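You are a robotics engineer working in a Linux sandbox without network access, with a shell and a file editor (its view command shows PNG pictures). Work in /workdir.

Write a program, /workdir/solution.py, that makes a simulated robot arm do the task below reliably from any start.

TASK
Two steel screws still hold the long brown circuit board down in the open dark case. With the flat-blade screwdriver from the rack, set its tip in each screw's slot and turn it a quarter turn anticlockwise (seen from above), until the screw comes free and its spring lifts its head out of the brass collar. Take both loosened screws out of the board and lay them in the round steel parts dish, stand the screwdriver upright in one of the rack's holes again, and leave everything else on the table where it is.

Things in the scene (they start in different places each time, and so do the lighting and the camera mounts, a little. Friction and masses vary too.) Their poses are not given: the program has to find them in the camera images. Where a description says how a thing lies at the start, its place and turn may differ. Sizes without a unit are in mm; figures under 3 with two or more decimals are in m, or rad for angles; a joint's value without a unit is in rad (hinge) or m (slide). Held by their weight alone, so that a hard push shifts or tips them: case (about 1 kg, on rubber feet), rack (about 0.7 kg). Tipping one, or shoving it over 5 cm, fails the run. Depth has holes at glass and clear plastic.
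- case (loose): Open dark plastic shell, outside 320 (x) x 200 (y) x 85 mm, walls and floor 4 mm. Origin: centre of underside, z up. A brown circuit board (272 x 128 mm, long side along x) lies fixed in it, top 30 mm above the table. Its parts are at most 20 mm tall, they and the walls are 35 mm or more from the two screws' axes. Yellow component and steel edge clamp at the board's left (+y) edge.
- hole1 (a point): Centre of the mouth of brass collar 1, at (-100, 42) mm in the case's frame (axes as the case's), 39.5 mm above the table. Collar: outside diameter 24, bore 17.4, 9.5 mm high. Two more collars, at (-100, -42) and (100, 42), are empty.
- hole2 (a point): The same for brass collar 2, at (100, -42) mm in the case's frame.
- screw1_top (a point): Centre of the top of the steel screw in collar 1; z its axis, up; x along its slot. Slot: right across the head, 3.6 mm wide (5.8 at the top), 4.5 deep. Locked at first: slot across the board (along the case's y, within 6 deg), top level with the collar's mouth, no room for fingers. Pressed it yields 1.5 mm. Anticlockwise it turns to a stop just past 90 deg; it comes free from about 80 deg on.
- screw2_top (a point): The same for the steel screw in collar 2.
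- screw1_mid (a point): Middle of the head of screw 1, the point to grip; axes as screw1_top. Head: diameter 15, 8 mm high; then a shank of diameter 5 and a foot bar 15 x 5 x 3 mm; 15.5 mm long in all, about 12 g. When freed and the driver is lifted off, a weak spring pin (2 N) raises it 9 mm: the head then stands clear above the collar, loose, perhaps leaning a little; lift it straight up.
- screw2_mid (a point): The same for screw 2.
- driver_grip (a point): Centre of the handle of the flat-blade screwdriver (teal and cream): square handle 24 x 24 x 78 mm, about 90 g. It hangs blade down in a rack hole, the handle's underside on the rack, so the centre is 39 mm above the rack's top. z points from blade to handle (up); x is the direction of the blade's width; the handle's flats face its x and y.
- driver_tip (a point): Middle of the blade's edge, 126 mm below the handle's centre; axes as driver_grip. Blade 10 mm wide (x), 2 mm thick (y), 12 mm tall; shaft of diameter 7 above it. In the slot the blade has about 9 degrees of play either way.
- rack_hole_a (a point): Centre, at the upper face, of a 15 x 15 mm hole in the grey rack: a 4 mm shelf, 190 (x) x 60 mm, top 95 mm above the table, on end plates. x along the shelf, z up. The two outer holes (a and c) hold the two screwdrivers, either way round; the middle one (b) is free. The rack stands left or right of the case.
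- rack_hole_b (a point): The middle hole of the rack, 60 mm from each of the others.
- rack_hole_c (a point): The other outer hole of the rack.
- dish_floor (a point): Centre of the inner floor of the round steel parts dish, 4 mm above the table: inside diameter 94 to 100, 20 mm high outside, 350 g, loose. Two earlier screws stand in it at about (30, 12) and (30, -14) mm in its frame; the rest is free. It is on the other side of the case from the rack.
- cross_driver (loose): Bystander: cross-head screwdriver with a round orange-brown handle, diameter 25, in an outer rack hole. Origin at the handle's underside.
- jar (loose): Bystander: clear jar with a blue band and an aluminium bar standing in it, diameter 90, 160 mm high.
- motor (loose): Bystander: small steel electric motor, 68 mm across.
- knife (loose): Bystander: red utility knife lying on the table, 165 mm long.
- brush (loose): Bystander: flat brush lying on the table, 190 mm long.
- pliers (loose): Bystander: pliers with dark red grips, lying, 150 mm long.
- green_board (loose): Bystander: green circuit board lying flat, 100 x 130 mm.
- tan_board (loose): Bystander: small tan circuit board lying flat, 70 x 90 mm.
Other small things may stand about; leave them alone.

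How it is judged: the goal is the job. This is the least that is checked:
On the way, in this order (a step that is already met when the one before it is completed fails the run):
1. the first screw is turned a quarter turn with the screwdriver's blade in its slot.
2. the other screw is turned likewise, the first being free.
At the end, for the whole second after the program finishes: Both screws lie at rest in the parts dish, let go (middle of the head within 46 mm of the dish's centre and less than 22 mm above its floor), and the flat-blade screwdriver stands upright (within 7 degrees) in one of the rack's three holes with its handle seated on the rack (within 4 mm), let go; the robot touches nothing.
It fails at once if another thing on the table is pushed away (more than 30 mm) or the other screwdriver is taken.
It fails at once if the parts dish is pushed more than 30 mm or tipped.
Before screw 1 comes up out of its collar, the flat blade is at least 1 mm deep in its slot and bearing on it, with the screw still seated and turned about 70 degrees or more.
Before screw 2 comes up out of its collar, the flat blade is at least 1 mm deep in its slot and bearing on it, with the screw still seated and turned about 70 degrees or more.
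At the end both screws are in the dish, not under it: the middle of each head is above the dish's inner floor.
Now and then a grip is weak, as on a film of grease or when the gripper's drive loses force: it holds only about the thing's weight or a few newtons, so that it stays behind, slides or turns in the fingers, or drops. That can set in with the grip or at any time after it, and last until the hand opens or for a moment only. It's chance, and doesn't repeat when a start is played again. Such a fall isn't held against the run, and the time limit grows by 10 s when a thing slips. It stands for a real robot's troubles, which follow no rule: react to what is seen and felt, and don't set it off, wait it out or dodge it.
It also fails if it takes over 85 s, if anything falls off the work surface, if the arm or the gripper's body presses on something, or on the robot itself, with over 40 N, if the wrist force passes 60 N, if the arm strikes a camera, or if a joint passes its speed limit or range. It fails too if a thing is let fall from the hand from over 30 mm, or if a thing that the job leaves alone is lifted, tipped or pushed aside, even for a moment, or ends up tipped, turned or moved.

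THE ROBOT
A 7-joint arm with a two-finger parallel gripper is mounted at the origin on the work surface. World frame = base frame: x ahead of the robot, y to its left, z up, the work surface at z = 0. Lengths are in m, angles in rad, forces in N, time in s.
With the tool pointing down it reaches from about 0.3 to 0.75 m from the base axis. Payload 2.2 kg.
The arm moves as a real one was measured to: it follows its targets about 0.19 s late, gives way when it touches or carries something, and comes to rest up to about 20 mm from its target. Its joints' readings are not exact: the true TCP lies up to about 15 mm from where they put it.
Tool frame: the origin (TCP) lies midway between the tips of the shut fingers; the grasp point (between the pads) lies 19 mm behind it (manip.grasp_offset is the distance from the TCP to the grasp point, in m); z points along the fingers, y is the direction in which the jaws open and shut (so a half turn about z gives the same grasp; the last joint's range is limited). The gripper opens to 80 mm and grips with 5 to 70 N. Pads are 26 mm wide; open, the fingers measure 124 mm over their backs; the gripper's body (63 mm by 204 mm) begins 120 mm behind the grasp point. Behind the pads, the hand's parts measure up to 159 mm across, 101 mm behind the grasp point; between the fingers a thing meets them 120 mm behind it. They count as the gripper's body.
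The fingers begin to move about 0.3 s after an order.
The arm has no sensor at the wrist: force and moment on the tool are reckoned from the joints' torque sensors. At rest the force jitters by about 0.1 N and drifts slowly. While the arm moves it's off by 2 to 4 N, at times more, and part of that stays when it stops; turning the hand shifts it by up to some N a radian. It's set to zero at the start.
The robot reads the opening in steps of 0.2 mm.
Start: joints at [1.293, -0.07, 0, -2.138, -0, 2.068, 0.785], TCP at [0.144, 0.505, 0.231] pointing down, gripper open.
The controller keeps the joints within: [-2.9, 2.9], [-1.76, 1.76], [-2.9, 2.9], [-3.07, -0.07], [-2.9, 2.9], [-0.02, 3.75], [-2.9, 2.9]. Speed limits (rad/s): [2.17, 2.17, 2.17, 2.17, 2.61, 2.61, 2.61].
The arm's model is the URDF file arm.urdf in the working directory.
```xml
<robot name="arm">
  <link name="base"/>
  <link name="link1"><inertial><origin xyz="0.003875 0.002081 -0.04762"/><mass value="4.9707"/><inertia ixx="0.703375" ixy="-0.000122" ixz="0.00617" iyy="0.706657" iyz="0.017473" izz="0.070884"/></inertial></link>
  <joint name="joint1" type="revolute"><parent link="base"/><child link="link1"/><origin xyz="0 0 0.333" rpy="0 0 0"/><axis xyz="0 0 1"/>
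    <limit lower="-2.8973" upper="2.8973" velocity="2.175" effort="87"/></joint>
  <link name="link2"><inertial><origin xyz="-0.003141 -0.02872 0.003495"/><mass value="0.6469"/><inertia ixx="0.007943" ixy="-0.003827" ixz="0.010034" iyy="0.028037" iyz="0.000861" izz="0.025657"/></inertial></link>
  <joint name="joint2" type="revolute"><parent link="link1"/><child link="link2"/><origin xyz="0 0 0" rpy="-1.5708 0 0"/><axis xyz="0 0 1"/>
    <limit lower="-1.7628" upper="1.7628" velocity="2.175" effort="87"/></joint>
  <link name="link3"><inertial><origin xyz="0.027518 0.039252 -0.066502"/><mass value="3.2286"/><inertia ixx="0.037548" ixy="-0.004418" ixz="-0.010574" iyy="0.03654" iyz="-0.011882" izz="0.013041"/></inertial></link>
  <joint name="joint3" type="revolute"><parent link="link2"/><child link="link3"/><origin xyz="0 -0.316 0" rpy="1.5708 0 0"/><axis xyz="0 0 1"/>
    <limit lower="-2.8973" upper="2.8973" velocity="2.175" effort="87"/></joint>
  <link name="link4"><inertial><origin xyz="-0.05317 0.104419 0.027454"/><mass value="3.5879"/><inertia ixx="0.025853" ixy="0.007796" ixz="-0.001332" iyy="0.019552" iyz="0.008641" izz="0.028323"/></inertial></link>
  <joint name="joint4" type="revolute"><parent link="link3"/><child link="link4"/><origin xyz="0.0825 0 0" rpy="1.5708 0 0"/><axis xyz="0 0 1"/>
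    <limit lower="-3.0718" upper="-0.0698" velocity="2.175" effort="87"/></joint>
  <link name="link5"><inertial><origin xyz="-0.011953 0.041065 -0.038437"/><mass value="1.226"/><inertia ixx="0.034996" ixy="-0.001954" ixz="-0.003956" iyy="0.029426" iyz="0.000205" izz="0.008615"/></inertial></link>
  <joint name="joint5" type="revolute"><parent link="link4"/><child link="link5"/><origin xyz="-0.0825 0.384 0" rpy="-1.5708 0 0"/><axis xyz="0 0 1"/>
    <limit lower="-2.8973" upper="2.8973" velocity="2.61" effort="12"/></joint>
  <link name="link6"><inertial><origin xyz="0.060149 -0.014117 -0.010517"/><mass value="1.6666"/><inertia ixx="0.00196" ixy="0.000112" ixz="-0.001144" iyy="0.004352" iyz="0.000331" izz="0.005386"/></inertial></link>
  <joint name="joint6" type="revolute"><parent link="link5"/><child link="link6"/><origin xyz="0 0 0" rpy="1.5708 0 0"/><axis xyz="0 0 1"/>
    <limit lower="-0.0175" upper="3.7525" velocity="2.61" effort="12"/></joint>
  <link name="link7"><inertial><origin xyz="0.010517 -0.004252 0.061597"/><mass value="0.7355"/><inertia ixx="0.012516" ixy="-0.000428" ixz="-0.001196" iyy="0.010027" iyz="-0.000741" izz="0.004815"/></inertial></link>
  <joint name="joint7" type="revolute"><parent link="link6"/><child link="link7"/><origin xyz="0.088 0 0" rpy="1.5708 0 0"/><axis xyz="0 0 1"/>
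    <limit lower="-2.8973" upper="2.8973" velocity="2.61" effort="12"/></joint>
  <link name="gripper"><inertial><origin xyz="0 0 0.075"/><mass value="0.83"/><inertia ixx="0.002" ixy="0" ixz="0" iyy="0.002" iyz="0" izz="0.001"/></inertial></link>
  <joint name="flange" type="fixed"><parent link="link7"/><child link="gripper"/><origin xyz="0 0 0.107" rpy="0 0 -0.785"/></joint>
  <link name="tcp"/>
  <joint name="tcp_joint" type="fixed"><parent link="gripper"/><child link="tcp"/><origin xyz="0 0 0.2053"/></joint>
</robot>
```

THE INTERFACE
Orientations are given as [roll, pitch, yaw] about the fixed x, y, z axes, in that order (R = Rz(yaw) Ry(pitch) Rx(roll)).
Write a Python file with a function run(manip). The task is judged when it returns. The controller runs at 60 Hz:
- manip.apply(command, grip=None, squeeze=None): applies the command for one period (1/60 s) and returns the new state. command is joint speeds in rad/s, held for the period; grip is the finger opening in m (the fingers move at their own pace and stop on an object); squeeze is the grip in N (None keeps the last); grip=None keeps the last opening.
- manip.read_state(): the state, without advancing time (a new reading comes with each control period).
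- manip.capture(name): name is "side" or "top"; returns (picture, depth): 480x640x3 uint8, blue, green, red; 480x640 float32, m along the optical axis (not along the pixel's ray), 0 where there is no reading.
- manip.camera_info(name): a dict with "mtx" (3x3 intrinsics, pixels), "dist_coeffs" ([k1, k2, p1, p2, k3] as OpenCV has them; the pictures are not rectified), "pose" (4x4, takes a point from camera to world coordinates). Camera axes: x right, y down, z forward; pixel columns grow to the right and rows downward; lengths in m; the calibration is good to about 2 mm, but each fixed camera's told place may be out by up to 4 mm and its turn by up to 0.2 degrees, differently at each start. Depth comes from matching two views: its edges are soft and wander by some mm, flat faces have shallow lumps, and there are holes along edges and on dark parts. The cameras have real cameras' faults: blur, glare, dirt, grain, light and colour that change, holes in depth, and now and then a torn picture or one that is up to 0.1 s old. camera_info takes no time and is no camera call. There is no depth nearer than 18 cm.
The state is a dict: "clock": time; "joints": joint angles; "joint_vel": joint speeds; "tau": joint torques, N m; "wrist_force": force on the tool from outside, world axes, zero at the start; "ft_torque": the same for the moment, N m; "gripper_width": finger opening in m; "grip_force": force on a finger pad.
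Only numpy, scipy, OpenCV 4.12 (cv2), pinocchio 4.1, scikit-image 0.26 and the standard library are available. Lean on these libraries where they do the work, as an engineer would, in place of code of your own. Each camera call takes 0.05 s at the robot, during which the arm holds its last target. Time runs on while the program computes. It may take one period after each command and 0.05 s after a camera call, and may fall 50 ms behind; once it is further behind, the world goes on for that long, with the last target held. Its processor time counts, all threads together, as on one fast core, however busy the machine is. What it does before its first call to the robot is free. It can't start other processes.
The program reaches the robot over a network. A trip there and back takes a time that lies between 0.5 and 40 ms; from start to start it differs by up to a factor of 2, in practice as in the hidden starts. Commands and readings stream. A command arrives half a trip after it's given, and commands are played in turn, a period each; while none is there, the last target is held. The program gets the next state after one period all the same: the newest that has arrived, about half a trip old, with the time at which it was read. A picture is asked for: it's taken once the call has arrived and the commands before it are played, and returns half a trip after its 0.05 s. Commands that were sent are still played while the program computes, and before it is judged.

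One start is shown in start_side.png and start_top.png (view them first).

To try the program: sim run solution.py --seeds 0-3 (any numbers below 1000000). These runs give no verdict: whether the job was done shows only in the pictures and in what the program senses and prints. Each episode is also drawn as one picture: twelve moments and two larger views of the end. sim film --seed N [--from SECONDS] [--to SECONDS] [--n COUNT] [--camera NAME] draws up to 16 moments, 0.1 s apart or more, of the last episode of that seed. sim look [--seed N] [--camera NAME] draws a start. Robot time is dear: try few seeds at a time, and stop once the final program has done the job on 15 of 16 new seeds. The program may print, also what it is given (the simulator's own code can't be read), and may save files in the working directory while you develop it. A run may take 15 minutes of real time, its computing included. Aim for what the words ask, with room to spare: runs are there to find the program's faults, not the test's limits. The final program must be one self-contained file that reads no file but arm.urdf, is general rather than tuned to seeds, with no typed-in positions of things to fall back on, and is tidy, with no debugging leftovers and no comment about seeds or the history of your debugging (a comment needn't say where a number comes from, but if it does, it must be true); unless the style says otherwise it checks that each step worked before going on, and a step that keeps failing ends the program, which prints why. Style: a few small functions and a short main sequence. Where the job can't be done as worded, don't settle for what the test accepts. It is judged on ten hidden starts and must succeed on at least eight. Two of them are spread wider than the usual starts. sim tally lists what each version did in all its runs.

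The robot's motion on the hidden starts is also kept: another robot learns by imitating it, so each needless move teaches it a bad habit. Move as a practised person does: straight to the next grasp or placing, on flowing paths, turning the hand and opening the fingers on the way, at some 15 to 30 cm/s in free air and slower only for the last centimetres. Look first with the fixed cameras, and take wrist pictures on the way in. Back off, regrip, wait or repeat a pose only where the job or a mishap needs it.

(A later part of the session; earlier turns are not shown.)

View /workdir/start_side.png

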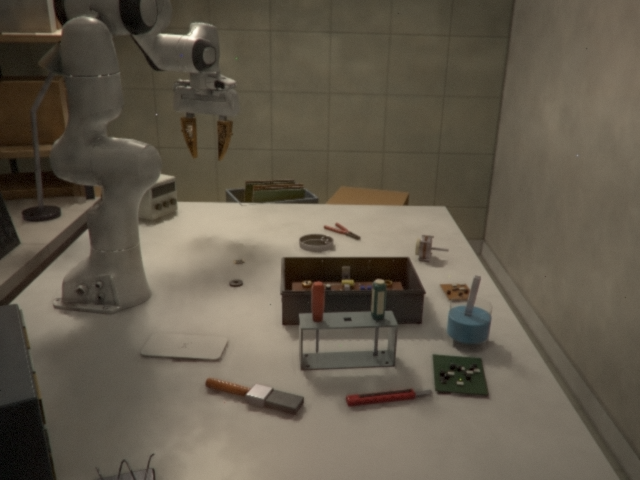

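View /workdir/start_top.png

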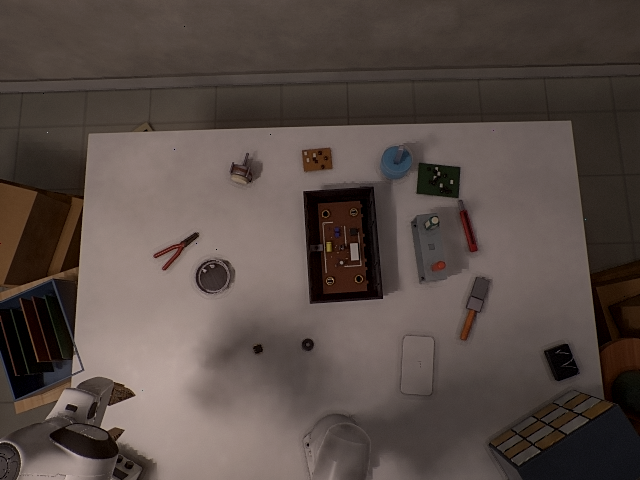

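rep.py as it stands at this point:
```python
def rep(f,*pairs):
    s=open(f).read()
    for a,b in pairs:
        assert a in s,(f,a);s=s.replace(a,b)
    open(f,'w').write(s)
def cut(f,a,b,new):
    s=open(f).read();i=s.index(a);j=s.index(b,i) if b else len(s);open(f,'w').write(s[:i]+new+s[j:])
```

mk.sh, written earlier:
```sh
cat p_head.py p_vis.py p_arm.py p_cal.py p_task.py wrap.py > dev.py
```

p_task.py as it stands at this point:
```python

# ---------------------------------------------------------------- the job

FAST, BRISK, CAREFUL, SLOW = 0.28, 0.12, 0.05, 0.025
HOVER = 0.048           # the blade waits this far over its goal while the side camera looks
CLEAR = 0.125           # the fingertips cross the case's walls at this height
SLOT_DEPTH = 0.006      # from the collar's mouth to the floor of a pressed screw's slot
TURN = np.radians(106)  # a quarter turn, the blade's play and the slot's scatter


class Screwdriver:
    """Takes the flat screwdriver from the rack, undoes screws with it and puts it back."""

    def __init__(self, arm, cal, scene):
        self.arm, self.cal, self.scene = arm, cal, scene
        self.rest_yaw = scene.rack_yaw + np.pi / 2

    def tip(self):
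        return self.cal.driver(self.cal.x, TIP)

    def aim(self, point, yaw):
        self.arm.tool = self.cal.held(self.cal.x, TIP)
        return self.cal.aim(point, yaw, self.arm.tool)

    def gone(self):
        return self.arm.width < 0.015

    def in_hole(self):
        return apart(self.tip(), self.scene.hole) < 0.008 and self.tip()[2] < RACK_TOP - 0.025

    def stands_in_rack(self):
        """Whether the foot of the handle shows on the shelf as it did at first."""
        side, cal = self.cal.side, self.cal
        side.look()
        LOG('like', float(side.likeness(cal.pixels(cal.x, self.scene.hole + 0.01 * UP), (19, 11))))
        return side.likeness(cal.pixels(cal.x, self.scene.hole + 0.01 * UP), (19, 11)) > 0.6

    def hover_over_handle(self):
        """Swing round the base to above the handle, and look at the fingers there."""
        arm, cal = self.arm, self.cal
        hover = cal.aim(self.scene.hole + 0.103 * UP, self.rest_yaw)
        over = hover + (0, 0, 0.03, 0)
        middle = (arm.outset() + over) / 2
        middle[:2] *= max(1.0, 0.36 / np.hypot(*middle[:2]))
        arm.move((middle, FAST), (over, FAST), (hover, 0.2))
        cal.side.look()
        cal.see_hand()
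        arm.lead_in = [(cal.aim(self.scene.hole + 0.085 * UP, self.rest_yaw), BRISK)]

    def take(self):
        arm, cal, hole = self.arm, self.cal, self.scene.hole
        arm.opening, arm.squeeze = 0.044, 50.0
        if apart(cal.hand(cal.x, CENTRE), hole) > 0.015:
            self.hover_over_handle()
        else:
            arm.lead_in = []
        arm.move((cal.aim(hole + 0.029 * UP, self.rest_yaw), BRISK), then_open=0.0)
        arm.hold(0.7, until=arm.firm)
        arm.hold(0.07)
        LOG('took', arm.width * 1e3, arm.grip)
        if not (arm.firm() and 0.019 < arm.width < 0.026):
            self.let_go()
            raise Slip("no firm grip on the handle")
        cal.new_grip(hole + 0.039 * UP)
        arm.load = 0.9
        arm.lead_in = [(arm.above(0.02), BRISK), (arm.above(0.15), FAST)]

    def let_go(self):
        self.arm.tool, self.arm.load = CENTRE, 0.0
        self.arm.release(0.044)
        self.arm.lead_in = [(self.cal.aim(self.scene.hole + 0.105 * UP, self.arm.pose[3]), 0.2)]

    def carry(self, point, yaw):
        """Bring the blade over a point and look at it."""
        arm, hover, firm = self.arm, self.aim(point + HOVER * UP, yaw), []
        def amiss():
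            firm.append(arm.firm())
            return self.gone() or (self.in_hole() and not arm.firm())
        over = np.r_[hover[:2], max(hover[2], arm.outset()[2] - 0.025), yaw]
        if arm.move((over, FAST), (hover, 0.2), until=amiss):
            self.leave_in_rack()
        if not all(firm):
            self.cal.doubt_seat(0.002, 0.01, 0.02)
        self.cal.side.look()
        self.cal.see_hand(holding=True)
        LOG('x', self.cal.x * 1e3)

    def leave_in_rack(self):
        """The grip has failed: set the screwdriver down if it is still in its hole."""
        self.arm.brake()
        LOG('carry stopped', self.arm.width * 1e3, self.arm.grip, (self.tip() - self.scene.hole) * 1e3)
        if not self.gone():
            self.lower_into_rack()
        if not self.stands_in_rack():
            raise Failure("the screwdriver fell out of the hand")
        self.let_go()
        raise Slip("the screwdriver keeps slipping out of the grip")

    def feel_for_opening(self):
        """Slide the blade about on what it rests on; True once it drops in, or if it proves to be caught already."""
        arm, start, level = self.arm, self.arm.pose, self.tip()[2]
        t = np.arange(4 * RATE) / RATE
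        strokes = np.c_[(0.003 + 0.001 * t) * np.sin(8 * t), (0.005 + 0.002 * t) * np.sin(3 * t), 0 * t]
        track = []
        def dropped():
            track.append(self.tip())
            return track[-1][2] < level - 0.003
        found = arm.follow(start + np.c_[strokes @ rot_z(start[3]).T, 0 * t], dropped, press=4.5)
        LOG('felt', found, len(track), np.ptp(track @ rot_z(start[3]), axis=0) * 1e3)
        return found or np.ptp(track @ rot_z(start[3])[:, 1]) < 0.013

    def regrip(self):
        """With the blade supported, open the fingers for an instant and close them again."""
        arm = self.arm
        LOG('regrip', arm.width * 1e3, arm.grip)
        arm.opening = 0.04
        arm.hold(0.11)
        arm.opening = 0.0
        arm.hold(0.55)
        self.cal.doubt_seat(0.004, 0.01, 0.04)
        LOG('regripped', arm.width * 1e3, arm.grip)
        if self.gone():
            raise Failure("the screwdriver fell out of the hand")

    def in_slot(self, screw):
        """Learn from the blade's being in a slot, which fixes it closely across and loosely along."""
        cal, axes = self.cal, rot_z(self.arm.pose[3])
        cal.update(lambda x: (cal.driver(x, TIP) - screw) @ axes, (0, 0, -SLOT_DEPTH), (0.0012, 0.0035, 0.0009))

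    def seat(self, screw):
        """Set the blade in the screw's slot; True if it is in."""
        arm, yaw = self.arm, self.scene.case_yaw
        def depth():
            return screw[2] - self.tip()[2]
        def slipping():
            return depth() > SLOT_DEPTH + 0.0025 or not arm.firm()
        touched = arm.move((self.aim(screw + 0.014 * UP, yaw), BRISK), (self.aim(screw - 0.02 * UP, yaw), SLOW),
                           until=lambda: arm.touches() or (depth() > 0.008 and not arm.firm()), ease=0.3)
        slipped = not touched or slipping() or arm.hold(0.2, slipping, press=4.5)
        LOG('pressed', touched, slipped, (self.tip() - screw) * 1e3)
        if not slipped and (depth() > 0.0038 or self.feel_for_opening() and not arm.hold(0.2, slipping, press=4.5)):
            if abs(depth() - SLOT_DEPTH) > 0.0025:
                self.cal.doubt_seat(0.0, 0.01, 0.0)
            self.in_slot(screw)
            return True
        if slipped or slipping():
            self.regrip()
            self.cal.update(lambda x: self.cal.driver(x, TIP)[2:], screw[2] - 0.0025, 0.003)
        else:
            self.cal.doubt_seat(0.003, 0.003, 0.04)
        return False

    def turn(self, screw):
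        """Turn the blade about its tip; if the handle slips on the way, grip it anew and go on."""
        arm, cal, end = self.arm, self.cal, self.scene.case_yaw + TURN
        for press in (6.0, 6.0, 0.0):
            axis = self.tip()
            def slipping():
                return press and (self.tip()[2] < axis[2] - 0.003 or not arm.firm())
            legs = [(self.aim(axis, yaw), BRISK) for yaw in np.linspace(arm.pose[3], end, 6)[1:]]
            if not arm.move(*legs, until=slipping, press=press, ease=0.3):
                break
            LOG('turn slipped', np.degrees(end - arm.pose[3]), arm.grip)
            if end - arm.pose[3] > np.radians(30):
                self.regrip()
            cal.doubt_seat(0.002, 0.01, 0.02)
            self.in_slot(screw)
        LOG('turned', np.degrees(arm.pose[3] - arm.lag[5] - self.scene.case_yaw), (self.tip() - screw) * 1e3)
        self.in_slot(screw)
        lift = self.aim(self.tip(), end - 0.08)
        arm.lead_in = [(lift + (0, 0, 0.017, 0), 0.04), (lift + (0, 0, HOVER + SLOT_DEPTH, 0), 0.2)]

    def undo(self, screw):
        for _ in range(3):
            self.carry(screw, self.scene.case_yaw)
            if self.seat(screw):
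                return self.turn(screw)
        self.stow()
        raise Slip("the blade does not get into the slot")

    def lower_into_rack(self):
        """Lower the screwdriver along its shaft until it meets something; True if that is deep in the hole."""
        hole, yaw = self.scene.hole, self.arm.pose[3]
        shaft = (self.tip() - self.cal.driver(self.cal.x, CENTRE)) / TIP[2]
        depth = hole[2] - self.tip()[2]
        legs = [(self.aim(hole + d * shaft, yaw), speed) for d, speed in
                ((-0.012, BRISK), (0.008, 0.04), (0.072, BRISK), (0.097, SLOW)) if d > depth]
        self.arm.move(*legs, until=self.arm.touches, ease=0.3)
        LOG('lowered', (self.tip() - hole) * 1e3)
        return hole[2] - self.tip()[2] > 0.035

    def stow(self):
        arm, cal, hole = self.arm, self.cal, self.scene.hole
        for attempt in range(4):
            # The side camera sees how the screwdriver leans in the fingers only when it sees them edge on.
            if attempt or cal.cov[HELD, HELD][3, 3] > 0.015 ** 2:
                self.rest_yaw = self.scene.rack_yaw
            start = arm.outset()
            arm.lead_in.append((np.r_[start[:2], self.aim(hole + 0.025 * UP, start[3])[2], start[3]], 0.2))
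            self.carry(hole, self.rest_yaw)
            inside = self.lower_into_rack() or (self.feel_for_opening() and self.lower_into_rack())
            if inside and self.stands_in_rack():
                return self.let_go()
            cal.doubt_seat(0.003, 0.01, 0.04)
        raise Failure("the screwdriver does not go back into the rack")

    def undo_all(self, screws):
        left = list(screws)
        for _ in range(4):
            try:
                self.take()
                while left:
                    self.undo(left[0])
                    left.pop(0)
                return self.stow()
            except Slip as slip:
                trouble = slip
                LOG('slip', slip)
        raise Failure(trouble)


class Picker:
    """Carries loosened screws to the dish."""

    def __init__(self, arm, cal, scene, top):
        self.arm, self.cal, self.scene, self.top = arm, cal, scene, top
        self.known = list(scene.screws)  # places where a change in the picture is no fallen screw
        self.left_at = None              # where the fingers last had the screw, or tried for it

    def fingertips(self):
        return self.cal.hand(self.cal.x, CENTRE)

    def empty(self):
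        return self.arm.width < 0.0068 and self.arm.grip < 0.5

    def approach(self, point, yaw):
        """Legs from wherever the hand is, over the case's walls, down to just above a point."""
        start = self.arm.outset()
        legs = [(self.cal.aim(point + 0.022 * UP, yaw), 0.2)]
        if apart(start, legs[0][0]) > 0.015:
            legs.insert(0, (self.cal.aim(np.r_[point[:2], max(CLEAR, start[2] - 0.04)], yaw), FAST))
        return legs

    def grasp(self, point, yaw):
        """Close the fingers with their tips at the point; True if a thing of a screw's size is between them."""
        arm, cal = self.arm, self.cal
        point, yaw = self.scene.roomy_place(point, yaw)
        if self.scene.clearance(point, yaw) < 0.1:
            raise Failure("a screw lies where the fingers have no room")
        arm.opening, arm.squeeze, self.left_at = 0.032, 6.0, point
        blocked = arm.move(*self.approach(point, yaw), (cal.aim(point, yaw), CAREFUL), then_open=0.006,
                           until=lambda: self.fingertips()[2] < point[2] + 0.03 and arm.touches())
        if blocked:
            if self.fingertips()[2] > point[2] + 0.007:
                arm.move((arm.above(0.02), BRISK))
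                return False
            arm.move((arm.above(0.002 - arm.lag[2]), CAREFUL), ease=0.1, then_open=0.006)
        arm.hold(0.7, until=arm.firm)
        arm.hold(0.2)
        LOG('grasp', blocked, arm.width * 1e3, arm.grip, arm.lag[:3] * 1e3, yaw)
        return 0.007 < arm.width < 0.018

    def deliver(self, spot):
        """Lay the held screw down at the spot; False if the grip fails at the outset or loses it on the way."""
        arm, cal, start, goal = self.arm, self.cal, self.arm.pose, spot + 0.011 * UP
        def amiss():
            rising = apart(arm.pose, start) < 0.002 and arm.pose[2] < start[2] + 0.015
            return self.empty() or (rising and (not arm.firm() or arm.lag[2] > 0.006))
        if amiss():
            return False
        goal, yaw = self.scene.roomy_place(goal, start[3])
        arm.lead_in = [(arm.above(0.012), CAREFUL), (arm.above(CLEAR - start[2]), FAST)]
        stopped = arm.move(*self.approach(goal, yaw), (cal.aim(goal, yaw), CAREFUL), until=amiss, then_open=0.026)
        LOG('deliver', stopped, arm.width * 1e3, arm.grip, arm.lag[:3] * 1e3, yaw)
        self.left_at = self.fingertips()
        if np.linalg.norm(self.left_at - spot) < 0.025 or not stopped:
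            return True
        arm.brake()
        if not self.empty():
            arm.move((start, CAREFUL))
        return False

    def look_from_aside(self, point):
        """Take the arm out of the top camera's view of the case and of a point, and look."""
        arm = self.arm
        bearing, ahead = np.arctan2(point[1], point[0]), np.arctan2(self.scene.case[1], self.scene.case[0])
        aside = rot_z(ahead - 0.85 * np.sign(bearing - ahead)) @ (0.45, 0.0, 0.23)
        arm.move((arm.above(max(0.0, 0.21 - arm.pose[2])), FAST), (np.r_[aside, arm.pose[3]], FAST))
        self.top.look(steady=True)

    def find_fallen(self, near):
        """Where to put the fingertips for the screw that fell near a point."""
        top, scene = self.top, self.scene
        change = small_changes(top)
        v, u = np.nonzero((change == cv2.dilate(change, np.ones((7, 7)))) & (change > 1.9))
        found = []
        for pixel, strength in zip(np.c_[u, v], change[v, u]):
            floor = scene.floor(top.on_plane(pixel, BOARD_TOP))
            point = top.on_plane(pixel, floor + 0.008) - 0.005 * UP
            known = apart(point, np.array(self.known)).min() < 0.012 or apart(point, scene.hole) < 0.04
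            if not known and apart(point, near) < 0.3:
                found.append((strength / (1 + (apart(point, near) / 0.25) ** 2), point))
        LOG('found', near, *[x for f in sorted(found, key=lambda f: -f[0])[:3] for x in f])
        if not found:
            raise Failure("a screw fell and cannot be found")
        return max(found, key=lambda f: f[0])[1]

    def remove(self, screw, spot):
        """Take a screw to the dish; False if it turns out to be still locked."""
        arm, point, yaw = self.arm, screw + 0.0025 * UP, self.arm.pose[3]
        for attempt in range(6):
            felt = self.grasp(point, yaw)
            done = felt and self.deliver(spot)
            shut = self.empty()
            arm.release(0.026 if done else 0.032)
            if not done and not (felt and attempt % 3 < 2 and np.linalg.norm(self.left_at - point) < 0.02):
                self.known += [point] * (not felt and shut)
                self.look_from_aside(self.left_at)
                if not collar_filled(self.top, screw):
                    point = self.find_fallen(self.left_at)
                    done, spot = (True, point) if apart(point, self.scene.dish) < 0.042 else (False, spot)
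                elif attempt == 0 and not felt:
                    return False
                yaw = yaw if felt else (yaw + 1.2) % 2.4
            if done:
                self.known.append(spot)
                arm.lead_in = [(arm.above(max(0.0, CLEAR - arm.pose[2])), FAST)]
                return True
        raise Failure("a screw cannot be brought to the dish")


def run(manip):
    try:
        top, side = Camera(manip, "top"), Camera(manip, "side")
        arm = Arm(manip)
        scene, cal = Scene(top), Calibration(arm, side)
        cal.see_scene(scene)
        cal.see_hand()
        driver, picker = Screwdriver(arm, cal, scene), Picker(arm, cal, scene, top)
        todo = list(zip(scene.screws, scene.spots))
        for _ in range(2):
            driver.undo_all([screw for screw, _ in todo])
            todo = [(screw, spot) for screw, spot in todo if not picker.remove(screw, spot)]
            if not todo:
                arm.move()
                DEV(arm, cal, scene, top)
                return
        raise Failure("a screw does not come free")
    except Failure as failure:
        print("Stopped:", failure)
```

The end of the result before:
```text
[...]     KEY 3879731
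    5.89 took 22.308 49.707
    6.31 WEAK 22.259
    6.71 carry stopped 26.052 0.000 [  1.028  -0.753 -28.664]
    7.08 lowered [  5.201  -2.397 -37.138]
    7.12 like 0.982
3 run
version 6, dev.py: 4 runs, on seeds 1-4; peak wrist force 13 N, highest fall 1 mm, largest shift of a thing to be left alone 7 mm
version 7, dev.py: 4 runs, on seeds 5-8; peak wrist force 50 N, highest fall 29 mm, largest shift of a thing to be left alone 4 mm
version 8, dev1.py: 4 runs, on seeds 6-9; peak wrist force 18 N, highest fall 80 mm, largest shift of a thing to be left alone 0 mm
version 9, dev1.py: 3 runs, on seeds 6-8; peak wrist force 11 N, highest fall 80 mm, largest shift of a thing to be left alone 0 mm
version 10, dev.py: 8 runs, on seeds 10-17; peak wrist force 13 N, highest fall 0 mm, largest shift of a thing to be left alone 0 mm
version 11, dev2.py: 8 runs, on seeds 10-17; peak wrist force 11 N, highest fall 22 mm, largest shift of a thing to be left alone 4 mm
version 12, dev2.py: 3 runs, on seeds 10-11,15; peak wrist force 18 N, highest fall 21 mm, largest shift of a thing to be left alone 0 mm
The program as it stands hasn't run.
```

```bash
cd /workdir; python - <<'E'
from rep import *
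cut('p_task.py',"    def stands_in_rack","    def hover_over",'''    def stands_in_rack(self):
        """Whether the handle is felt to sit on the shelf or, failing that, shows there as it did at first."""
        cal, hole = self.cal, self.scene.hole
        if self.arm.firm() and abs(cal.driver(cal.x, CENTRE)[2] - hole[2] - 0.039) < 0.003:
            return True
        cal.side.look()
        LOG('like', float(cal.side.likeness(cal.pixels(cal.x, hole + 0.01 * UP), (19, 11))))
        return cal.side.likeness(cal.pixels(cal.x, hole + 0.01 * UP), (19, 11)) > 0.75

''')
cut('p_task.py',"    def let_go","    def carry",'''    def let_go(self):
        arm = self.arm
        arm.tool, arm.load = CENTRE, 0.0
        arm.move((arm.above(max(0.0, -arm.lag[2])), CAREFUL), ease=0.1, then_open=0.044)
        arm.release(0.044)
        arm.lead_in = [(self.cal.aim(self.scene.hole + 0.105 * UP, arm.pose[3]), 0.2)]

''')
E
cat > fin.sh <<'E'
cat p_head.py p_vis.py p_arm.py p_cal.py p_task.py | grep -v '^ *LOG(\|^ *DEV(' > solution.py
E
sh mk.sh; sh fin.sh; awk 'length>120' solution.py; wc -l solution.py; sed -n '/- the arm/,$p' solution.py
```

```text
    return fit_edges(top, [box(0.272, 0.128, BOARD_TOP, BOARD_TOP), box(0.325, 0.205, RIM_TOP, RIM_TOP)] + rings, *rough)
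        options = [(point + rot_z(turn)[:, 0] * shift, turn) for turn in turns for shift in np.linspace(-0.009, 0.009, 7)]
860 solution.py
# ---------------------------------------------------------------- the arm

MODEL = pin.buildModelFromUrdf("arm.urdf")
MODEL.gravity.setZero()
MODEL.armature = np.array([0.2, 0.3, 0.2, 0.25, 0.07, 0.07, 0.06])
DATA = MODEL.createData()
TCP, FLANGE = MODEL.getFrameId("tcp"), MODEL.getFrameId("gripper")
START = np.array([1.293, -0.07, 0.0, -2.138, 0.0, 2.068, 0.785])
RATE, DELAY = 60, 4
JOINT_PACE = np.array([1.0] * 6 + [1.4])
# The arm's springs, dampers, friction and sag, identified from recorded motion.
JOINT_SPRING, HAND_SPRING = np.diag([40, 30, 50, 25, 35, 25, 10]), np.diag([400] * 3 + [15] * 3)
JOINT_DAMPER, HAND_DAMPER = np.diag([5.3, 6.5, 6.1, 5.6, 3.1, 2.4, 1.15]), np.diag([37] * 3 + [2] * 3)
FRICTION = np.array([0.93, 1.2, 0.78, 0.95, 0.83, 0.72, 0.52])
SAG, EXTRA_WEIGHT = np.array([-0.27, -0.37, 0.25, -0.26, -0.04, -0.27, -0.035]), 2.93


def forward(q):
    pin.forwardKinematics(MODEL, DATA, q)
    return pin.updateFramePlacement(MODEL, DATA, TCP).copy()


def jacobian(q, frame):
    return pin.computeFrameJacobian(MODEL, DATA, q, frame, pin.LOCAL_WORLD_ALIGNED)


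def inverse(q, pose, rounds=2):
    """Joints for the pose (x, y, z, yaw) with the tool pointing down and joint 3 at rest."""
    goal, used = pin.rpy.rpyToMatrix(np.pi, 0.0, pose[3]), [0, 1, 3, 4, 5, 6]
    q, place = q.copy(), pose[:3].copy()
    reach = 0.088 + np.sqrt(0.705 ** 2 - (place[2] - 0.021) ** 2)  # short of a straight elbow
    place[:2] *= min(1.0, reach / np.hypot(*place[:2]))
    for _ in range(rounds):
        now = forward(q)
        error = np.r_[place - now.translation, pin.log3(goal @ now.rotation.T)]
        q[used] += np.clip(np.linalg.solve(jacobian(q, TCP)[:, used], error), -0.4, 0.4)
    return q


class Arm:
    """Tracks poses (x, y, z, yaw) of the TCP, as the joints' readings put it, and cancels lag and friction."""

    def __init__(self, manip):
        self.manip, self.state = manip, manip.read_state()
        self.pose = np.r_[forward(START).translation, START[0]]
        self.stride = np.zeros(4)
        self.plan = [START] * (DELAY + 1)
        self.target = START.copy()
        self.speed, self.rub, self.trim = np.zeros((3, 7))
        self.lag = np.zeros(6)      # how far the working point is behind the plan
        self.tool = np.zeros(3)     # the working point in the hand's frame
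        self.felt = np.zeros((20, 3))  # lately: planned height, lag in height, upward force
        self.lead_in = []           # legs with which the next move begins
        self.opening, self.squeeze, self.load, self.press = 0.08, 20.0, 0.0, 0.0

    joints = property(lambda self: self.state["joints"])
    width = property(lambda self: self.state["gripper_width"])
    grip = property(lambda self: self.state["grip_force"])

    def step(self, pose, press=0.0):
        """One period towards the pose. With `press` it leaves the height free and bears down with so many N."""
        q = inverse(self.plan[-1], pose)
        speed = (q - self.plan[-1]) * RATE
        accel = np.clip((speed - self.speed) * RATE, -5, 5)
        flange, tip = jacobian(q, FLANGE), jacobian(q, TCP)
        tip[:3] -= pin.skew(forward(q).rotation @ self.tool) @ tip[3:]
        spring = JOINT_SPRING + flange.T @ HAND_SPRING @ flange
        damper = JOINT_DAMPER + flange.T @ HAND_DAMPER @ flange
        error = self.plan[-1 - DELAY] - self.joints
        self.lag = tip @ error
        upward = np.linalg.pinv(tip)[:, 2]
        yielded = upward * self.lag[2] * (press > 0)
        error = error - yielded
        self.press += 0.3 * (press - self.press)
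        heading = speed + 8 * error - 0.001 * press * upward
        self.rub += 0.4 * (0.9 * FRICTION * np.tanh(heading / 0.008) - self.rub)
        self.trim = np.clip(self.trim + 2 * spring @ error / RATE, -0.6 * FRICTION, 0.6 * FRICTION)
        torque = (pin.rnea(MODEL, DATA, q, speed, accel) + damper @ (speed + accel / RATE / 2) + 0.3 * spring @ error
                  + self.rub + self.trim + SAG + flange[2] * (EXTRA_WEIGHT + self.load) - tip[2] * self.press)
        command = np.clip((q - yielded + np.linalg.solve(spring, torque) - self.target) * RATE, -2, 2)
        self.target += command / RATE
        self.pose, self.stride, self.speed, self.plan = pose, pose - self.pose, speed, self.plan[1:] + [q]
        self.state = self.manip.apply(command, self.opening, self.squeeze)
        self.felt = np.vstack([self.felt[1:], (pose[2], self.lag[2], self.state["wrist_force"][2])])

    def follow(self, poses, until=None, press=0.0):
        """Step through the poses; True if `until` cut that short."""
        for pose in poses:
            self.step(pose, press)
            if until and until():
                return True
        return False

    def hold(self, seconds, until=None, press=0.0):
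        return self.follow([self.pose] * round(seconds * RATE), until, press)

    def move(self, *legs, until=None, press=0.0, ease=0.4, then_open=None):
        """Flow through the legs, each (pose, m/s), rounding the corners; True if `until` cut that short.

        The fingers are late to obey, so they are sent to `then_open` shortly before the end."""
        path, q = [self.pose], self.plan[-1]
        for pose, speed in [*self.lead_in, *legs]:
            before, q = q, inverse(q, pose, 8)
            seconds = max(np.linalg.norm((pose - path[-1])[:3]) / speed, (abs(q - before) / JOINT_PACE).max())
            path += list(np.linspace(path[-1], pose, int(seconds * RATE) + 2)[1:])
        self.lead_in = []
        window = np.hanning(int(ease * RATE) + 2)
        padded = np.pad(path, ((len(window) - 2,) * 2, (0, 0)), "edge")
        poses = np.transpose([np.convolve(column, window / window.sum(), "valid") for column in padded.T])
        if self.follow(poses[:-15], until, press):
            return True
        self.opening = self.opening if then_open is None else then_open
        return self.follow([*poses[-15:], *poses[-1:].repeat(DELAY * (not press), 0)], until, press)

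    def brake(self):
        """Come smoothly to rest after a move was cut short in free air."""
        self.follow(self.pose + np.cumsum(np.linspace(1, 0, 12))[:, None] * self.stride)
        self.hold(0.2)

    def outset(self):
        """The pose at which the lead-in ends."""
        return self.lead_in[-1][0] if self.lead_in else self.pose

    def above(self, height):
        return self.pose + (0, 0, height, 0)

    def touches(self):
        """Whether the way down is blocked: the hand stalls, and a force or a lag builds up."""
        height, lag, force = self.felt.T
        due = height[-5 - DELAY] - height[-2 - DELAY]
        stalled = due > 0.0006 and lag[-4] - lag[-1] > 0.65 * due
        jolt = force[-2:].min() - np.median(force[:-6])
        return lag[-1] < (-0.008 if not stalled else -0.001 if jolt > 2.5 else -0.0035)

    def firm(self):
        return self.grip > 0.6 * self.squeeze

    def release(self, opening):
        self.opening = opening
        if not self.hold(1.2, until=lambda: self.width > opening - 0.004 and self.grip < 0.5):
            raise Failure("the fingers do not come free")


# ---------------------------------------------------------------- where the hand really is

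# A finger's profile, as (thickness, z) in the hand's frame; the screwdriver about its handle's centre, z to the tip.
FINGER = [(0.0, 0.0), (0.001, 0.0), (0.0135, -0.025), (0.025, -0.05), (0.035, -0.085), (0.038, -0.1215), (0.0, -0.1215)]
HANDLE = np.vstack([box(0.022, 0.013, -0.035, 0.038), box(0.013, 0.022, -0.035, 0.038)])
SHAFT = box(0.0055, 0.0055, 0.042, 0.12)
CENTRE, TIP = np.zeros(3), np.array([0.0, 0.0, 0.126])
OFFSETS, BASE, VIEW, HELD = slice(0, 7), slice(7, 10), slice(10, 16), slice(16, 20)


class Calibration:
    """Kalman filter of the joints' offsets, of the base's and the side camera's errors against the top
    camera, and of the screwdriver's seat in the hand (its centre and its lean between the pads)."""

    def __init__(self, arm, side):
        self.arm, self.side = arm, side
        self.x = np.zeros(20)
        self.cov = np.diag([0.005] * 7 + [0.003, 0.003, 0.001] + [0.003] * 3 + [0.002] * 3 + [0.0] * 4) ** 2

    def hand(self, x, points, q=None):
        frame = forward((self.arm.joints if q is None else q) + x[OFFSETS])
        return points @ frame.rotation.T + frame.translation + x[BASE]

    def held(self, x, points):
        return points @ pin.rpy.rpyToMatrix(0.0, x[HELD][3], 0.0).T + x[HELD][:3]

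    def driver(self, x, points):
        return self.hand(x, self.held(x, points))

    def pixels(self, x, points):
        return self.side.project(points + x[VIEW][:3] + np.cross(x[VIEW][3:], points - self.side.pose[:3, 3]))

    def linearise(self, model):
        now = model(self.x)
        return now, np.transpose([(model(self.x + dx) - now) / 1e-5 for dx in 1e-5 * np.eye(len(self.x))])

    def update(self, model, value, sigma):
        """Learn that model(x) is `value`; a surprising value counts for less."""
        now, slope = self.linearise(model)
        miss = value - now
        spread = slope @ self.cov @ slope.T + np.eye(len(now)) * np.square(sigma)
        surprise = miss @ np.linalg.solve(spread, miss)
        gain = self.cov @ slope.T @ np.linalg.inv(spread * max(1.0, surprise / 12))
        self.x, self.cov = self.x + gain @ miss, self.cov - gain @ slope @ self.cov

    def doubt_seat(self, shift, slide, lean):
        self.cov[HELD, HELD] += np.diag([shift, 0.0001, slide, lean]) ** 2

    def new_grip(self, centre):
        """The hand has closed on the screwdriver, which stands upright with its handle's centre as given."""
        self.x[HELD] = self.cov[HELD] = self.cov[:, HELD] = 0.0
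        self.doubt_seat(0.02, 0.03, 0.03)
        self.update(lambda x: self.driver(x, CENTRE), centre, (0.0012, 0.001, 0.0005))
        along_pads = rot_z(self.arm.pose[3])[:, :1]
        self.update(lambda x: (self.driver(x, TIP) - self.driver(x, CENTRE)) @ along_pads, 0.0, 0.001)

    def see(self, place, shapes, sigma, covers=()):
        """Find the shapes, which place(x, points) puts in the world, in the side picture and learn from it."""
        def centre(x):
            return self.pixels(x, place(x, np.vstack(shapes))).mean(0)
        now, slope = self.linearise(centre)
        spread = slope @ self.cov @ slope.T + 0.5 * np.eye(2)
        edges = outline([self.pixels(self.x, place(self.x, shape)) for shape in shapes],
                        [self.pixels(self.x, self.hand(self.x, cover)) for cover in covers])
        shift, strength = match(self.side, edges, min(12, round(1 + 3 * spread.max() ** 0.5)), np.linalg.inv(spread))
        self.update(centre, now + shift, sigma)

    def see_scene(self, scene):
        shell = np.vstack([box(0.324, 0.204, RIM_TOP, RIM_TOP), box(0.32, 0.2, 0.0, 0.0)])
        self.see(lambda x, points: scene.on_case(points), [shell], (0.3, 0.5))
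        self.see(lambda x, points: scene.on_rack(points), [box(0.19, 0.06, 0.091, RACK_TOP)], (0.5, 0.8))

    def see_hand(self, holding=False):
        fingers = [np.array([(x, sign * (self.arm.width / 2 + y), z) for y, z in FINGER for x in (-0.013, 0.013)])
                   for sign in (1, -1)]
        edge_on = abs(np.sin(self.arm.pose[3])) < 0.7
        body = [box(0.04, 0.19, -0.2, -0.13)] if edge_on else []
        self.see(self.hand, fingers, (0.35, 1.2 if edge_on else 0.6), fingers + body)
        if holding:
            near = [min(fingers, key=lambda finger: self.hand(self.x, finger)[:, 1].mean())]
            self.see(self.driver, [HANDLE], (0.4, 5.0), near)
            self.see(self.driver, [SHAFT], (0.5, 5.0))

    def aim(self, point, yaw, tool=CENTRE):
        """The pose to command so that the point `tool` of the hand really gets to `point`."""
        pose, q = np.r_[point, yaw], self.arm.plan[-1]
        for rounds in (8, 2, 2):
            q = inverse(q, pose, rounds)
            pose[:3] += point - self.hand(self.x, tool, q)
        return pose


# ---------------------------------------------------------------- the job

FAST, BRISK, CAREFUL, SLOW = 0.28, 0.12, 0.05, 0.025
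HOVER = 0.048           # the blade waits this far over its goal while the side camera looks
CLEAR = 0.125           # the fingertips cross the case's walls at this height
SLOT_DEPTH = 0.006      # from the collar's mouth to the floor of a pressed screw's slot
TURN = np.radians(106)  # a quarter turn, the blade's play and the slot's scatter


class Screwdriver:
    """Takes the flat screwdriver from the rack, undoes screws with it and puts it back."""

    def __init__(self, arm, cal, scene):
        self.arm, self.cal, self.scene = arm, cal, scene
        self.rest_yaw = scene.rack_yaw + np.pi / 2

    def tip(self):
        return self.cal.driver(self.cal.x, TIP)

    def aim(self, point, yaw):
        self.arm.tool = self.cal.held(self.cal.x, TIP)
        return self.cal.aim(point, yaw, self.arm.tool)

    def gone(self):
        return self.arm.width < 0.015

    def in_hole(self):
        return apart(self.tip(), self.scene.hole) < 0.008 and self.tip()[2] < RACK_TOP - 0.025

    def stands_in_rack(self):
        """Whether the handle is felt to sit on the shelf or, failing that, shows there as it did at first."""
        cal, hole = self.cal, self.scene.hole
        if self.arm.firm() and abs(cal.driver(cal.x, CENTRE)[2] - hole[2] - 0.039) < 0.003:
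            return True
        cal.side.look()
        return cal.side.likeness(cal.pixels(cal.x, hole + 0.01 * UP), (19, 11)) > 0.75

    def hover_over_handle(self):
        """Swing round the base to above the handle, and look at the fingers there."""
        arm, cal = self.arm, self.cal
        hover = cal.aim(self.scene.hole + 0.103 * UP, self.rest_yaw)
        over = hover + (0, 0, 0.03, 0)
        middle = (arm.outset() + over) / 2
        middle[:2] *= max(1.0, 0.36 / np.hypot(*middle[:2]))
        arm.move((middle, FAST), (over, FAST), (hover, 0.2))
        cal.side.look()
        cal.see_hand()
        arm.lead_in = [(cal.aim(self.scene.hole + 0.085 * UP, self.rest_yaw), BRISK)]

    def take(self):
        arm, cal, hole = self.arm, self.cal, self.scene.hole
        arm.opening, arm.squeeze = 0.044, 50.0
        if apart(cal.hand(cal.x, CENTRE), hole) > 0.015:
            self.hover_over_handle()
        else:
            arm.lead_in = []
        arm.move((cal.aim(hole + 0.029 * UP, self.rest_yaw), BRISK), then_open=0.0)
        arm.hold(0.7, until=arm.firm)
        arm.hold(0.07)
        if not (arm.firm() and 0.019 < arm.width < 0.026):
            self.let_go()
            raise Slip("no firm grip on the handle")
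        cal.new_grip(hole + 0.039 * UP)
        arm.load = 0.9
        arm.lead_in = [(arm.above(0.02), BRISK), (arm.above(0.15), FAST)]

    def let_go(self):
        arm = self.arm
        arm.tool, arm.load = CENTRE, 0.0
        arm.move((arm.above(max(0.0, -arm.lag[2])), CAREFUL), ease=0.1, then_open=0.044)
        arm.release(0.044)
        arm.lead_in = [(self.cal.aim(self.scene.hole + 0.105 * UP, arm.pose[3]), 0.2)]

    def carry(self, point, yaw):
        """Bring the blade over a point and look at it."""
        arm, hover, firm = self.arm, self.aim(point + HOVER * UP, yaw), []
        def amiss():
            firm.append(arm.firm())
            return self.gone() or (self.in_hole() and not arm.firm())
        over = np.r_[hover[:2], max(hover[2], arm.outset()[2] - 0.025), yaw]
        if arm.move((over, FAST), (hover, 0.2), until=amiss):
            self.leave_in_rack()
        if not all(firm):
            self.cal.doubt_seat(0.002, 0.01, 0.02)
        self.cal.side.look()
        self.cal.see_hand(holding=True)

    def leave_in_rack(self):
        """The grip has failed: set the screwdriver down if it is still in its hole."""
        self.arm.brake()
        if not self.gone():
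            self.lower_into_rack()
        if not self.stands_in_rack():
            raise Failure("the screwdriver fell out of the hand")
        self.let_go()
        raise Slip("the screwdriver keeps slipping out of the grip")

    def feel_for_opening(self):
        """Slide the blade about on what it rests on; True once it drops in, or if it proves to be caught already."""
        arm, start, level = self.arm, self.arm.pose, self.tip()[2]
        t = np.arange(4 * RATE) / RATE
        strokes = np.c_[(0.003 + 0.001 * t) * np.sin(8 * t), (0.005 + 0.002 * t) * np.sin(3 * t), 0 * t]
        track = []
        def dropped():
            track.append(self.tip())
            return track[-1][2] < level - 0.003
        found = arm.follow(start + np.c_[strokes @ rot_z(start[3]).T, 0 * t], dropped, press=4.5)
        return found or np.ptp(track @ rot_z(start[3])[:, 1]) < 0.013

    def regrip(self):
        """With the blade supported, open the fingers for an instant and close them again."""
        arm = self.arm
        arm.opening = 0.04
        arm.hold(0.11)
        arm.opening = 0.0
        arm.hold(0.55)
        self.cal.doubt_seat(0.004, 0.01, 0.04)
        if self.gone():
            raise Failure("the screwdriver fell out of the hand")

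    def in_slot(self, screw):
        """Learn from the blade's being in a slot, which fixes it closely across and loosely along."""
        cal, axes = self.cal, rot_z(self.arm.pose[3])
        cal.update(lambda x: (cal.driver(x, TIP) - screw) @ axes, (0, 0, -SLOT_DEPTH), (0.0012, 0.0035, 0.0009))

    def seat(self, screw):
        """Set the blade in the screw's slot; True if it is in."""
        arm, yaw = self.arm, self.scene.case_yaw
        def depth():
            return screw[2] - self.tip()[2]
        def slipping():
            return depth() > SLOT_DEPTH + 0.0025 or not arm.firm()
        touched = arm.move((self.aim(screw + 0.014 * UP, yaw), BRISK), (self.aim(screw - 0.02 * UP, yaw), SLOW),
                           until=lambda: arm.touches() or (depth() > 0.008 and not arm.firm()), ease=0.3)
        slipped = not touched or slipping() or arm.hold(0.2, slipping, press=4.5)
        if not slipped and (depth() > 0.0038 or self.feel_for_opening() and not arm.hold(0.2, slipping, press=4.5)):
            if abs(depth() - SLOT_DEPTH) > 0.0025:
                self.cal.doubt_seat(0.0, 0.01, 0.0)
            self.in_slot(screw)
            return True
        if slipped or slipping():
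            self.regrip()
            self.cal.update(lambda x: self.cal.driver(x, TIP)[2:], screw[2] - 0.0025, 0.003)
        else:
            self.cal.doubt_seat(0.003, 0.003, 0.04)
        return False

    def turn(self, screw):
        """Turn the blade about its tip; if the handle slips on the way, grip it anew and go on."""
        arm, cal, end = self.arm, self.cal, self.scene.case_yaw + TURN
        for press in (6.0, 6.0, 0.0):
            axis = self.tip()
            def slipping():
                return press and (self.tip()[2] < axis[2] - 0.003 or not arm.firm())
            legs = [(self.aim(axis, yaw), BRISK) for yaw in np.linspace(arm.pose[3], end, 6)[1:]]
            if not arm.move(*legs, until=slipping, press=press, ease=0.3):
                break
            if end - arm.pose[3] > np.radians(30):
                self.regrip()
            cal.doubt_seat(0.002, 0.01, 0.02)
            self.in_slot(screw)
        self.in_slot(screw)
        lift = self.aim(self.tip(), end - 0.08)
        arm.lead_in = [(lift + (0, 0, 0.017, 0), 0.04), (lift + (0, 0, HOVER + SLOT_DEPTH, 0), 0.2)]

    def undo(self, screw):
        for _ in range(3):
            self.carry(screw, self.scene.case_yaw)
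            if self.seat(screw):
                return self.turn(screw)
        self.stow()
        raise Slip("the blade does not get into the slot")

    def lower_into_rack(self):
        """Lower the screwdriver along its shaft until it meets something; True if that is deep in the hole."""
        hole, yaw = self.scene.hole, self.arm.pose[3]
        shaft = (self.tip() - self.cal.driver(self.cal.x, CENTRE)) / TIP[2]
        depth = hole[2] - self.tip()[2]
        legs = [(self.aim(hole + d * shaft, yaw), speed) for d, speed in
                ((-0.012, BRISK), (0.008, 0.04), (0.072, BRISK), (0.097, SLOW)) if d > depth]
        self.arm.move(*legs, until=self.arm.touches, ease=0.3)
        return hole[2] - self.tip()[2] > 0.035

    def stow(self):
        arm, cal, hole = self.arm, self.cal, self.scene.hole
        for attempt in range(4):
            # The side camera sees how the screwdriver leans in the fingers only when it sees them edge on.
            if attempt or cal.cov[HELD, HELD][3, 3] > 0.015 ** 2:
                self.rest_yaw = self.scene.rack_yaw
            start = arm.outset()
            arm.lead_in.append((np.r_[start[:2], self.aim(hole + 0.025 * UP, start[3])[2], start[3]], 0.2))
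            self.carry(hole, self.rest_yaw)
            inside = self.lower_into_rack() or (self.feel_for_opening() and self.lower_into_rack())
            if inside and self.stands_in_rack():
                return self.let_go()
            cal.doubt_seat(0.003, 0.01, 0.04)
        raise Failure("the screwdriver does not go back into the rack")

    def undo_all(self, screws):
        left = list(screws)
        for _ in range(4):
            try:
                self.take()
                while left:
                    self.undo(left[0])
                    left.pop(0)
                return self.stow()
            except Slip as slip:
                trouble = slip
        raise Failure(trouble)


class Picker:
    """Carries loosened screws to the dish."""

    def __init__(self, arm, cal, scene, top):
        self.arm, self.cal, self.scene, self.top = arm, cal, scene, top
        self.known = list(scene.screws)  # places where a change in the picture is no fallen screw
        self.left_at = None              # where the fingers last had the screw, or tried for it

    def fingertips(self):
        return self.cal.hand(self.cal.x, CENTRE)

    def empty(self):
        return self.arm.width < 0.0068 and self.arm.grip < 0.5

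    def approach(self, point, yaw):
        """Legs from wherever the hand is, over the case's walls, down to just above a point."""
        start = self.arm.outset()
        legs = [(self.cal.aim(point + 0.022 * UP, yaw), 0.2)]
        if apart(start, legs[0][0]) > 0.015:
            legs.insert(0, (self.cal.aim(np.r_[point[:2], max(CLEAR, start[2] - 0.04)], yaw), FAST))
        return legs

    def grasp(self, point, yaw):
        """Close the fingers with their tips at the point; True if a thing of a screw's size is between them."""
        arm, cal = self.arm, self.cal
        point, yaw = self.scene.roomy_place(point, yaw)
        if self.scene.clearance(point, yaw) < 0.1:
            raise Failure("a screw lies where the fingers have no room")
        arm.opening, arm.squeeze, self.left_at = 0.032, 6.0, point
        blocked = arm.move(*self.approach(point, yaw), (cal.aim(point, yaw), CAREFUL), then_open=0.006,
                           until=lambda: self.fingertips()[2] < point[2] + 0.03 and arm.touches())
        if blocked:
            if self.fingertips()[2] > point[2] + 0.007:
                arm.move((arm.above(0.02), BRISK))
                return False
            arm.move((arm.above(0.002 - arm.lag[2]), CAREFUL), ease=0.1, then_open=0.006)
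        arm.hold(0.7, until=arm.firm)
        arm.hold(0.2)
        return 0.007 < arm.width < 0.018

    def deliver(self, spot):
        """Lay the held screw down at the spot; False if the grip fails at the outset or loses it on the way."""
        arm, cal, start, goal = self.arm, self.cal, self.arm.pose, spot + 0.011 * UP
        def amiss():
            rising = apart(arm.pose, start) < 0.002 and arm.pose[2] < start[2] + 0.015
            return self.empty() or (rising and (not arm.firm() or arm.lag[2] > 0.006))
        if amiss():
            return False
        goal, yaw = self.scene.roomy_place(goal, start[3])
        arm.lead_in = [(arm.above(0.012), CAREFUL), (arm.above(CLEAR - start[2]), FAST)]
        stopped = arm.move(*self.approach(goal, yaw), (cal.aim(goal, yaw), CAREFUL), until=amiss, then_open=0.026)
        self.left_at = self.fingertips()
        if np.linalg.norm(self.left_at - spot) < 0.025 or not stopped:
            return True
        arm.brake()
        if not self.empty():
            arm.move((start, CAREFUL))
        return False

    def look_from_aside(self, point):
        """Take the arm out of the top camera's view of the case and of a point, and look."""
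        arm = self.arm
        bearing, ahead = np.arctan2(point[1], point[0]), np.arctan2(self.scene.case[1], self.scene.case[0])
        aside = rot_z(ahead - 0.85 * np.sign(bearing - ahead)) @ (0.45, 0.0, 0.23)
        arm.move((arm.above(max(0.0, 0.21 - arm.pose[2])), FAST), (np.r_[aside, arm.pose[3]], FAST))
        self.top.look(steady=True)

    def find_fallen(self, near):
        """Where to put the fingertips for the screw that fell near a point."""
        top, scene = self.top, self.scene
        change = small_changes(top)
        v, u = np.nonzero((change == cv2.dilate(change, np.ones((7, 7)))) & (change > 1.9))
        found = []
        for pixel, strength in zip(np.c_[u, v], change[v, u]):
            floor = scene.floor(top.on_plane(pixel, BOARD_TOP))
            point = top.on_plane(pixel, floor + 0.008) - 0.005 * UP
            known = apart(point, np.array(self.known)).min() < 0.012 or apart(point, scene.hole) < 0.04
            if not known and apart(point, near) < 0.3:
                found.append((strength / (1 + (apart(point, near) / 0.25) ** 2), point))
        if not found:
            raise Failure("a screw fell and cannot be found")
        return max(found, key=lambda f: f[0])[1]

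    def remove(self, screw, spot):
        """Take a screw to the dish; False if it turns out to be still locked."""
        arm, point, yaw = self.arm, screw + 0.0025 * UP, self.arm.pose[3]
        for attempt in range(6):
            felt = self.grasp(point, yaw)
            done = felt and self.deliver(spot)
            shut = self.empty()
            arm.release(0.026 if done else 0.032)
            if not done and not (felt and attempt % 3 < 2 and np.linalg.norm(self.left_at - point) < 0.02):
                self.known += [point] * (not felt and shut)
                self.look_from_aside(self.left_at)
                if not collar_filled(self.top, screw):
                    point = self.find_fallen(self.left_at)
                    done, spot = (True, point) if apart(point, self.scene.dish) < 0.042 else (False, spot)
                elif attempt == 0 and not felt:
                    return False
                yaw = yaw if felt else (yaw + 1.2) % 2.4
            if done:
                self.known.append(spot)
                arm.lead_in = [(arm.above(max(0.0, CLEAR - arm.pose[2])), FAST)]
                return True
        raise Failure("a screw cannot be brought to the dish")


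def run(manip):
    try:
        top, side = Camera(manip, "top"), Camera(manip, "side")
        arm = Arm(manip)
        scene, cal = Scene(top), Calibration(arm, side)
        cal.see_scene(scene)
        cal.see_hand()
        driver, picker = Screwdriver(arm, cal, scene), Picker(arm, cal, scene, top)
        todo = list(zip(scene.screws, scene.spots))
        for _ in range(2):
            driver.undo_all([screw for screw, _ in todo])
            todo = [(screw, spot) for screw, spot in todo if not picker.remove(screw, spot)]
            if not todo:
                arm.move()
                return
        raise Failure("a screw does not come free")
    except Failure as failure:
        print("Stopped:", failure)
```

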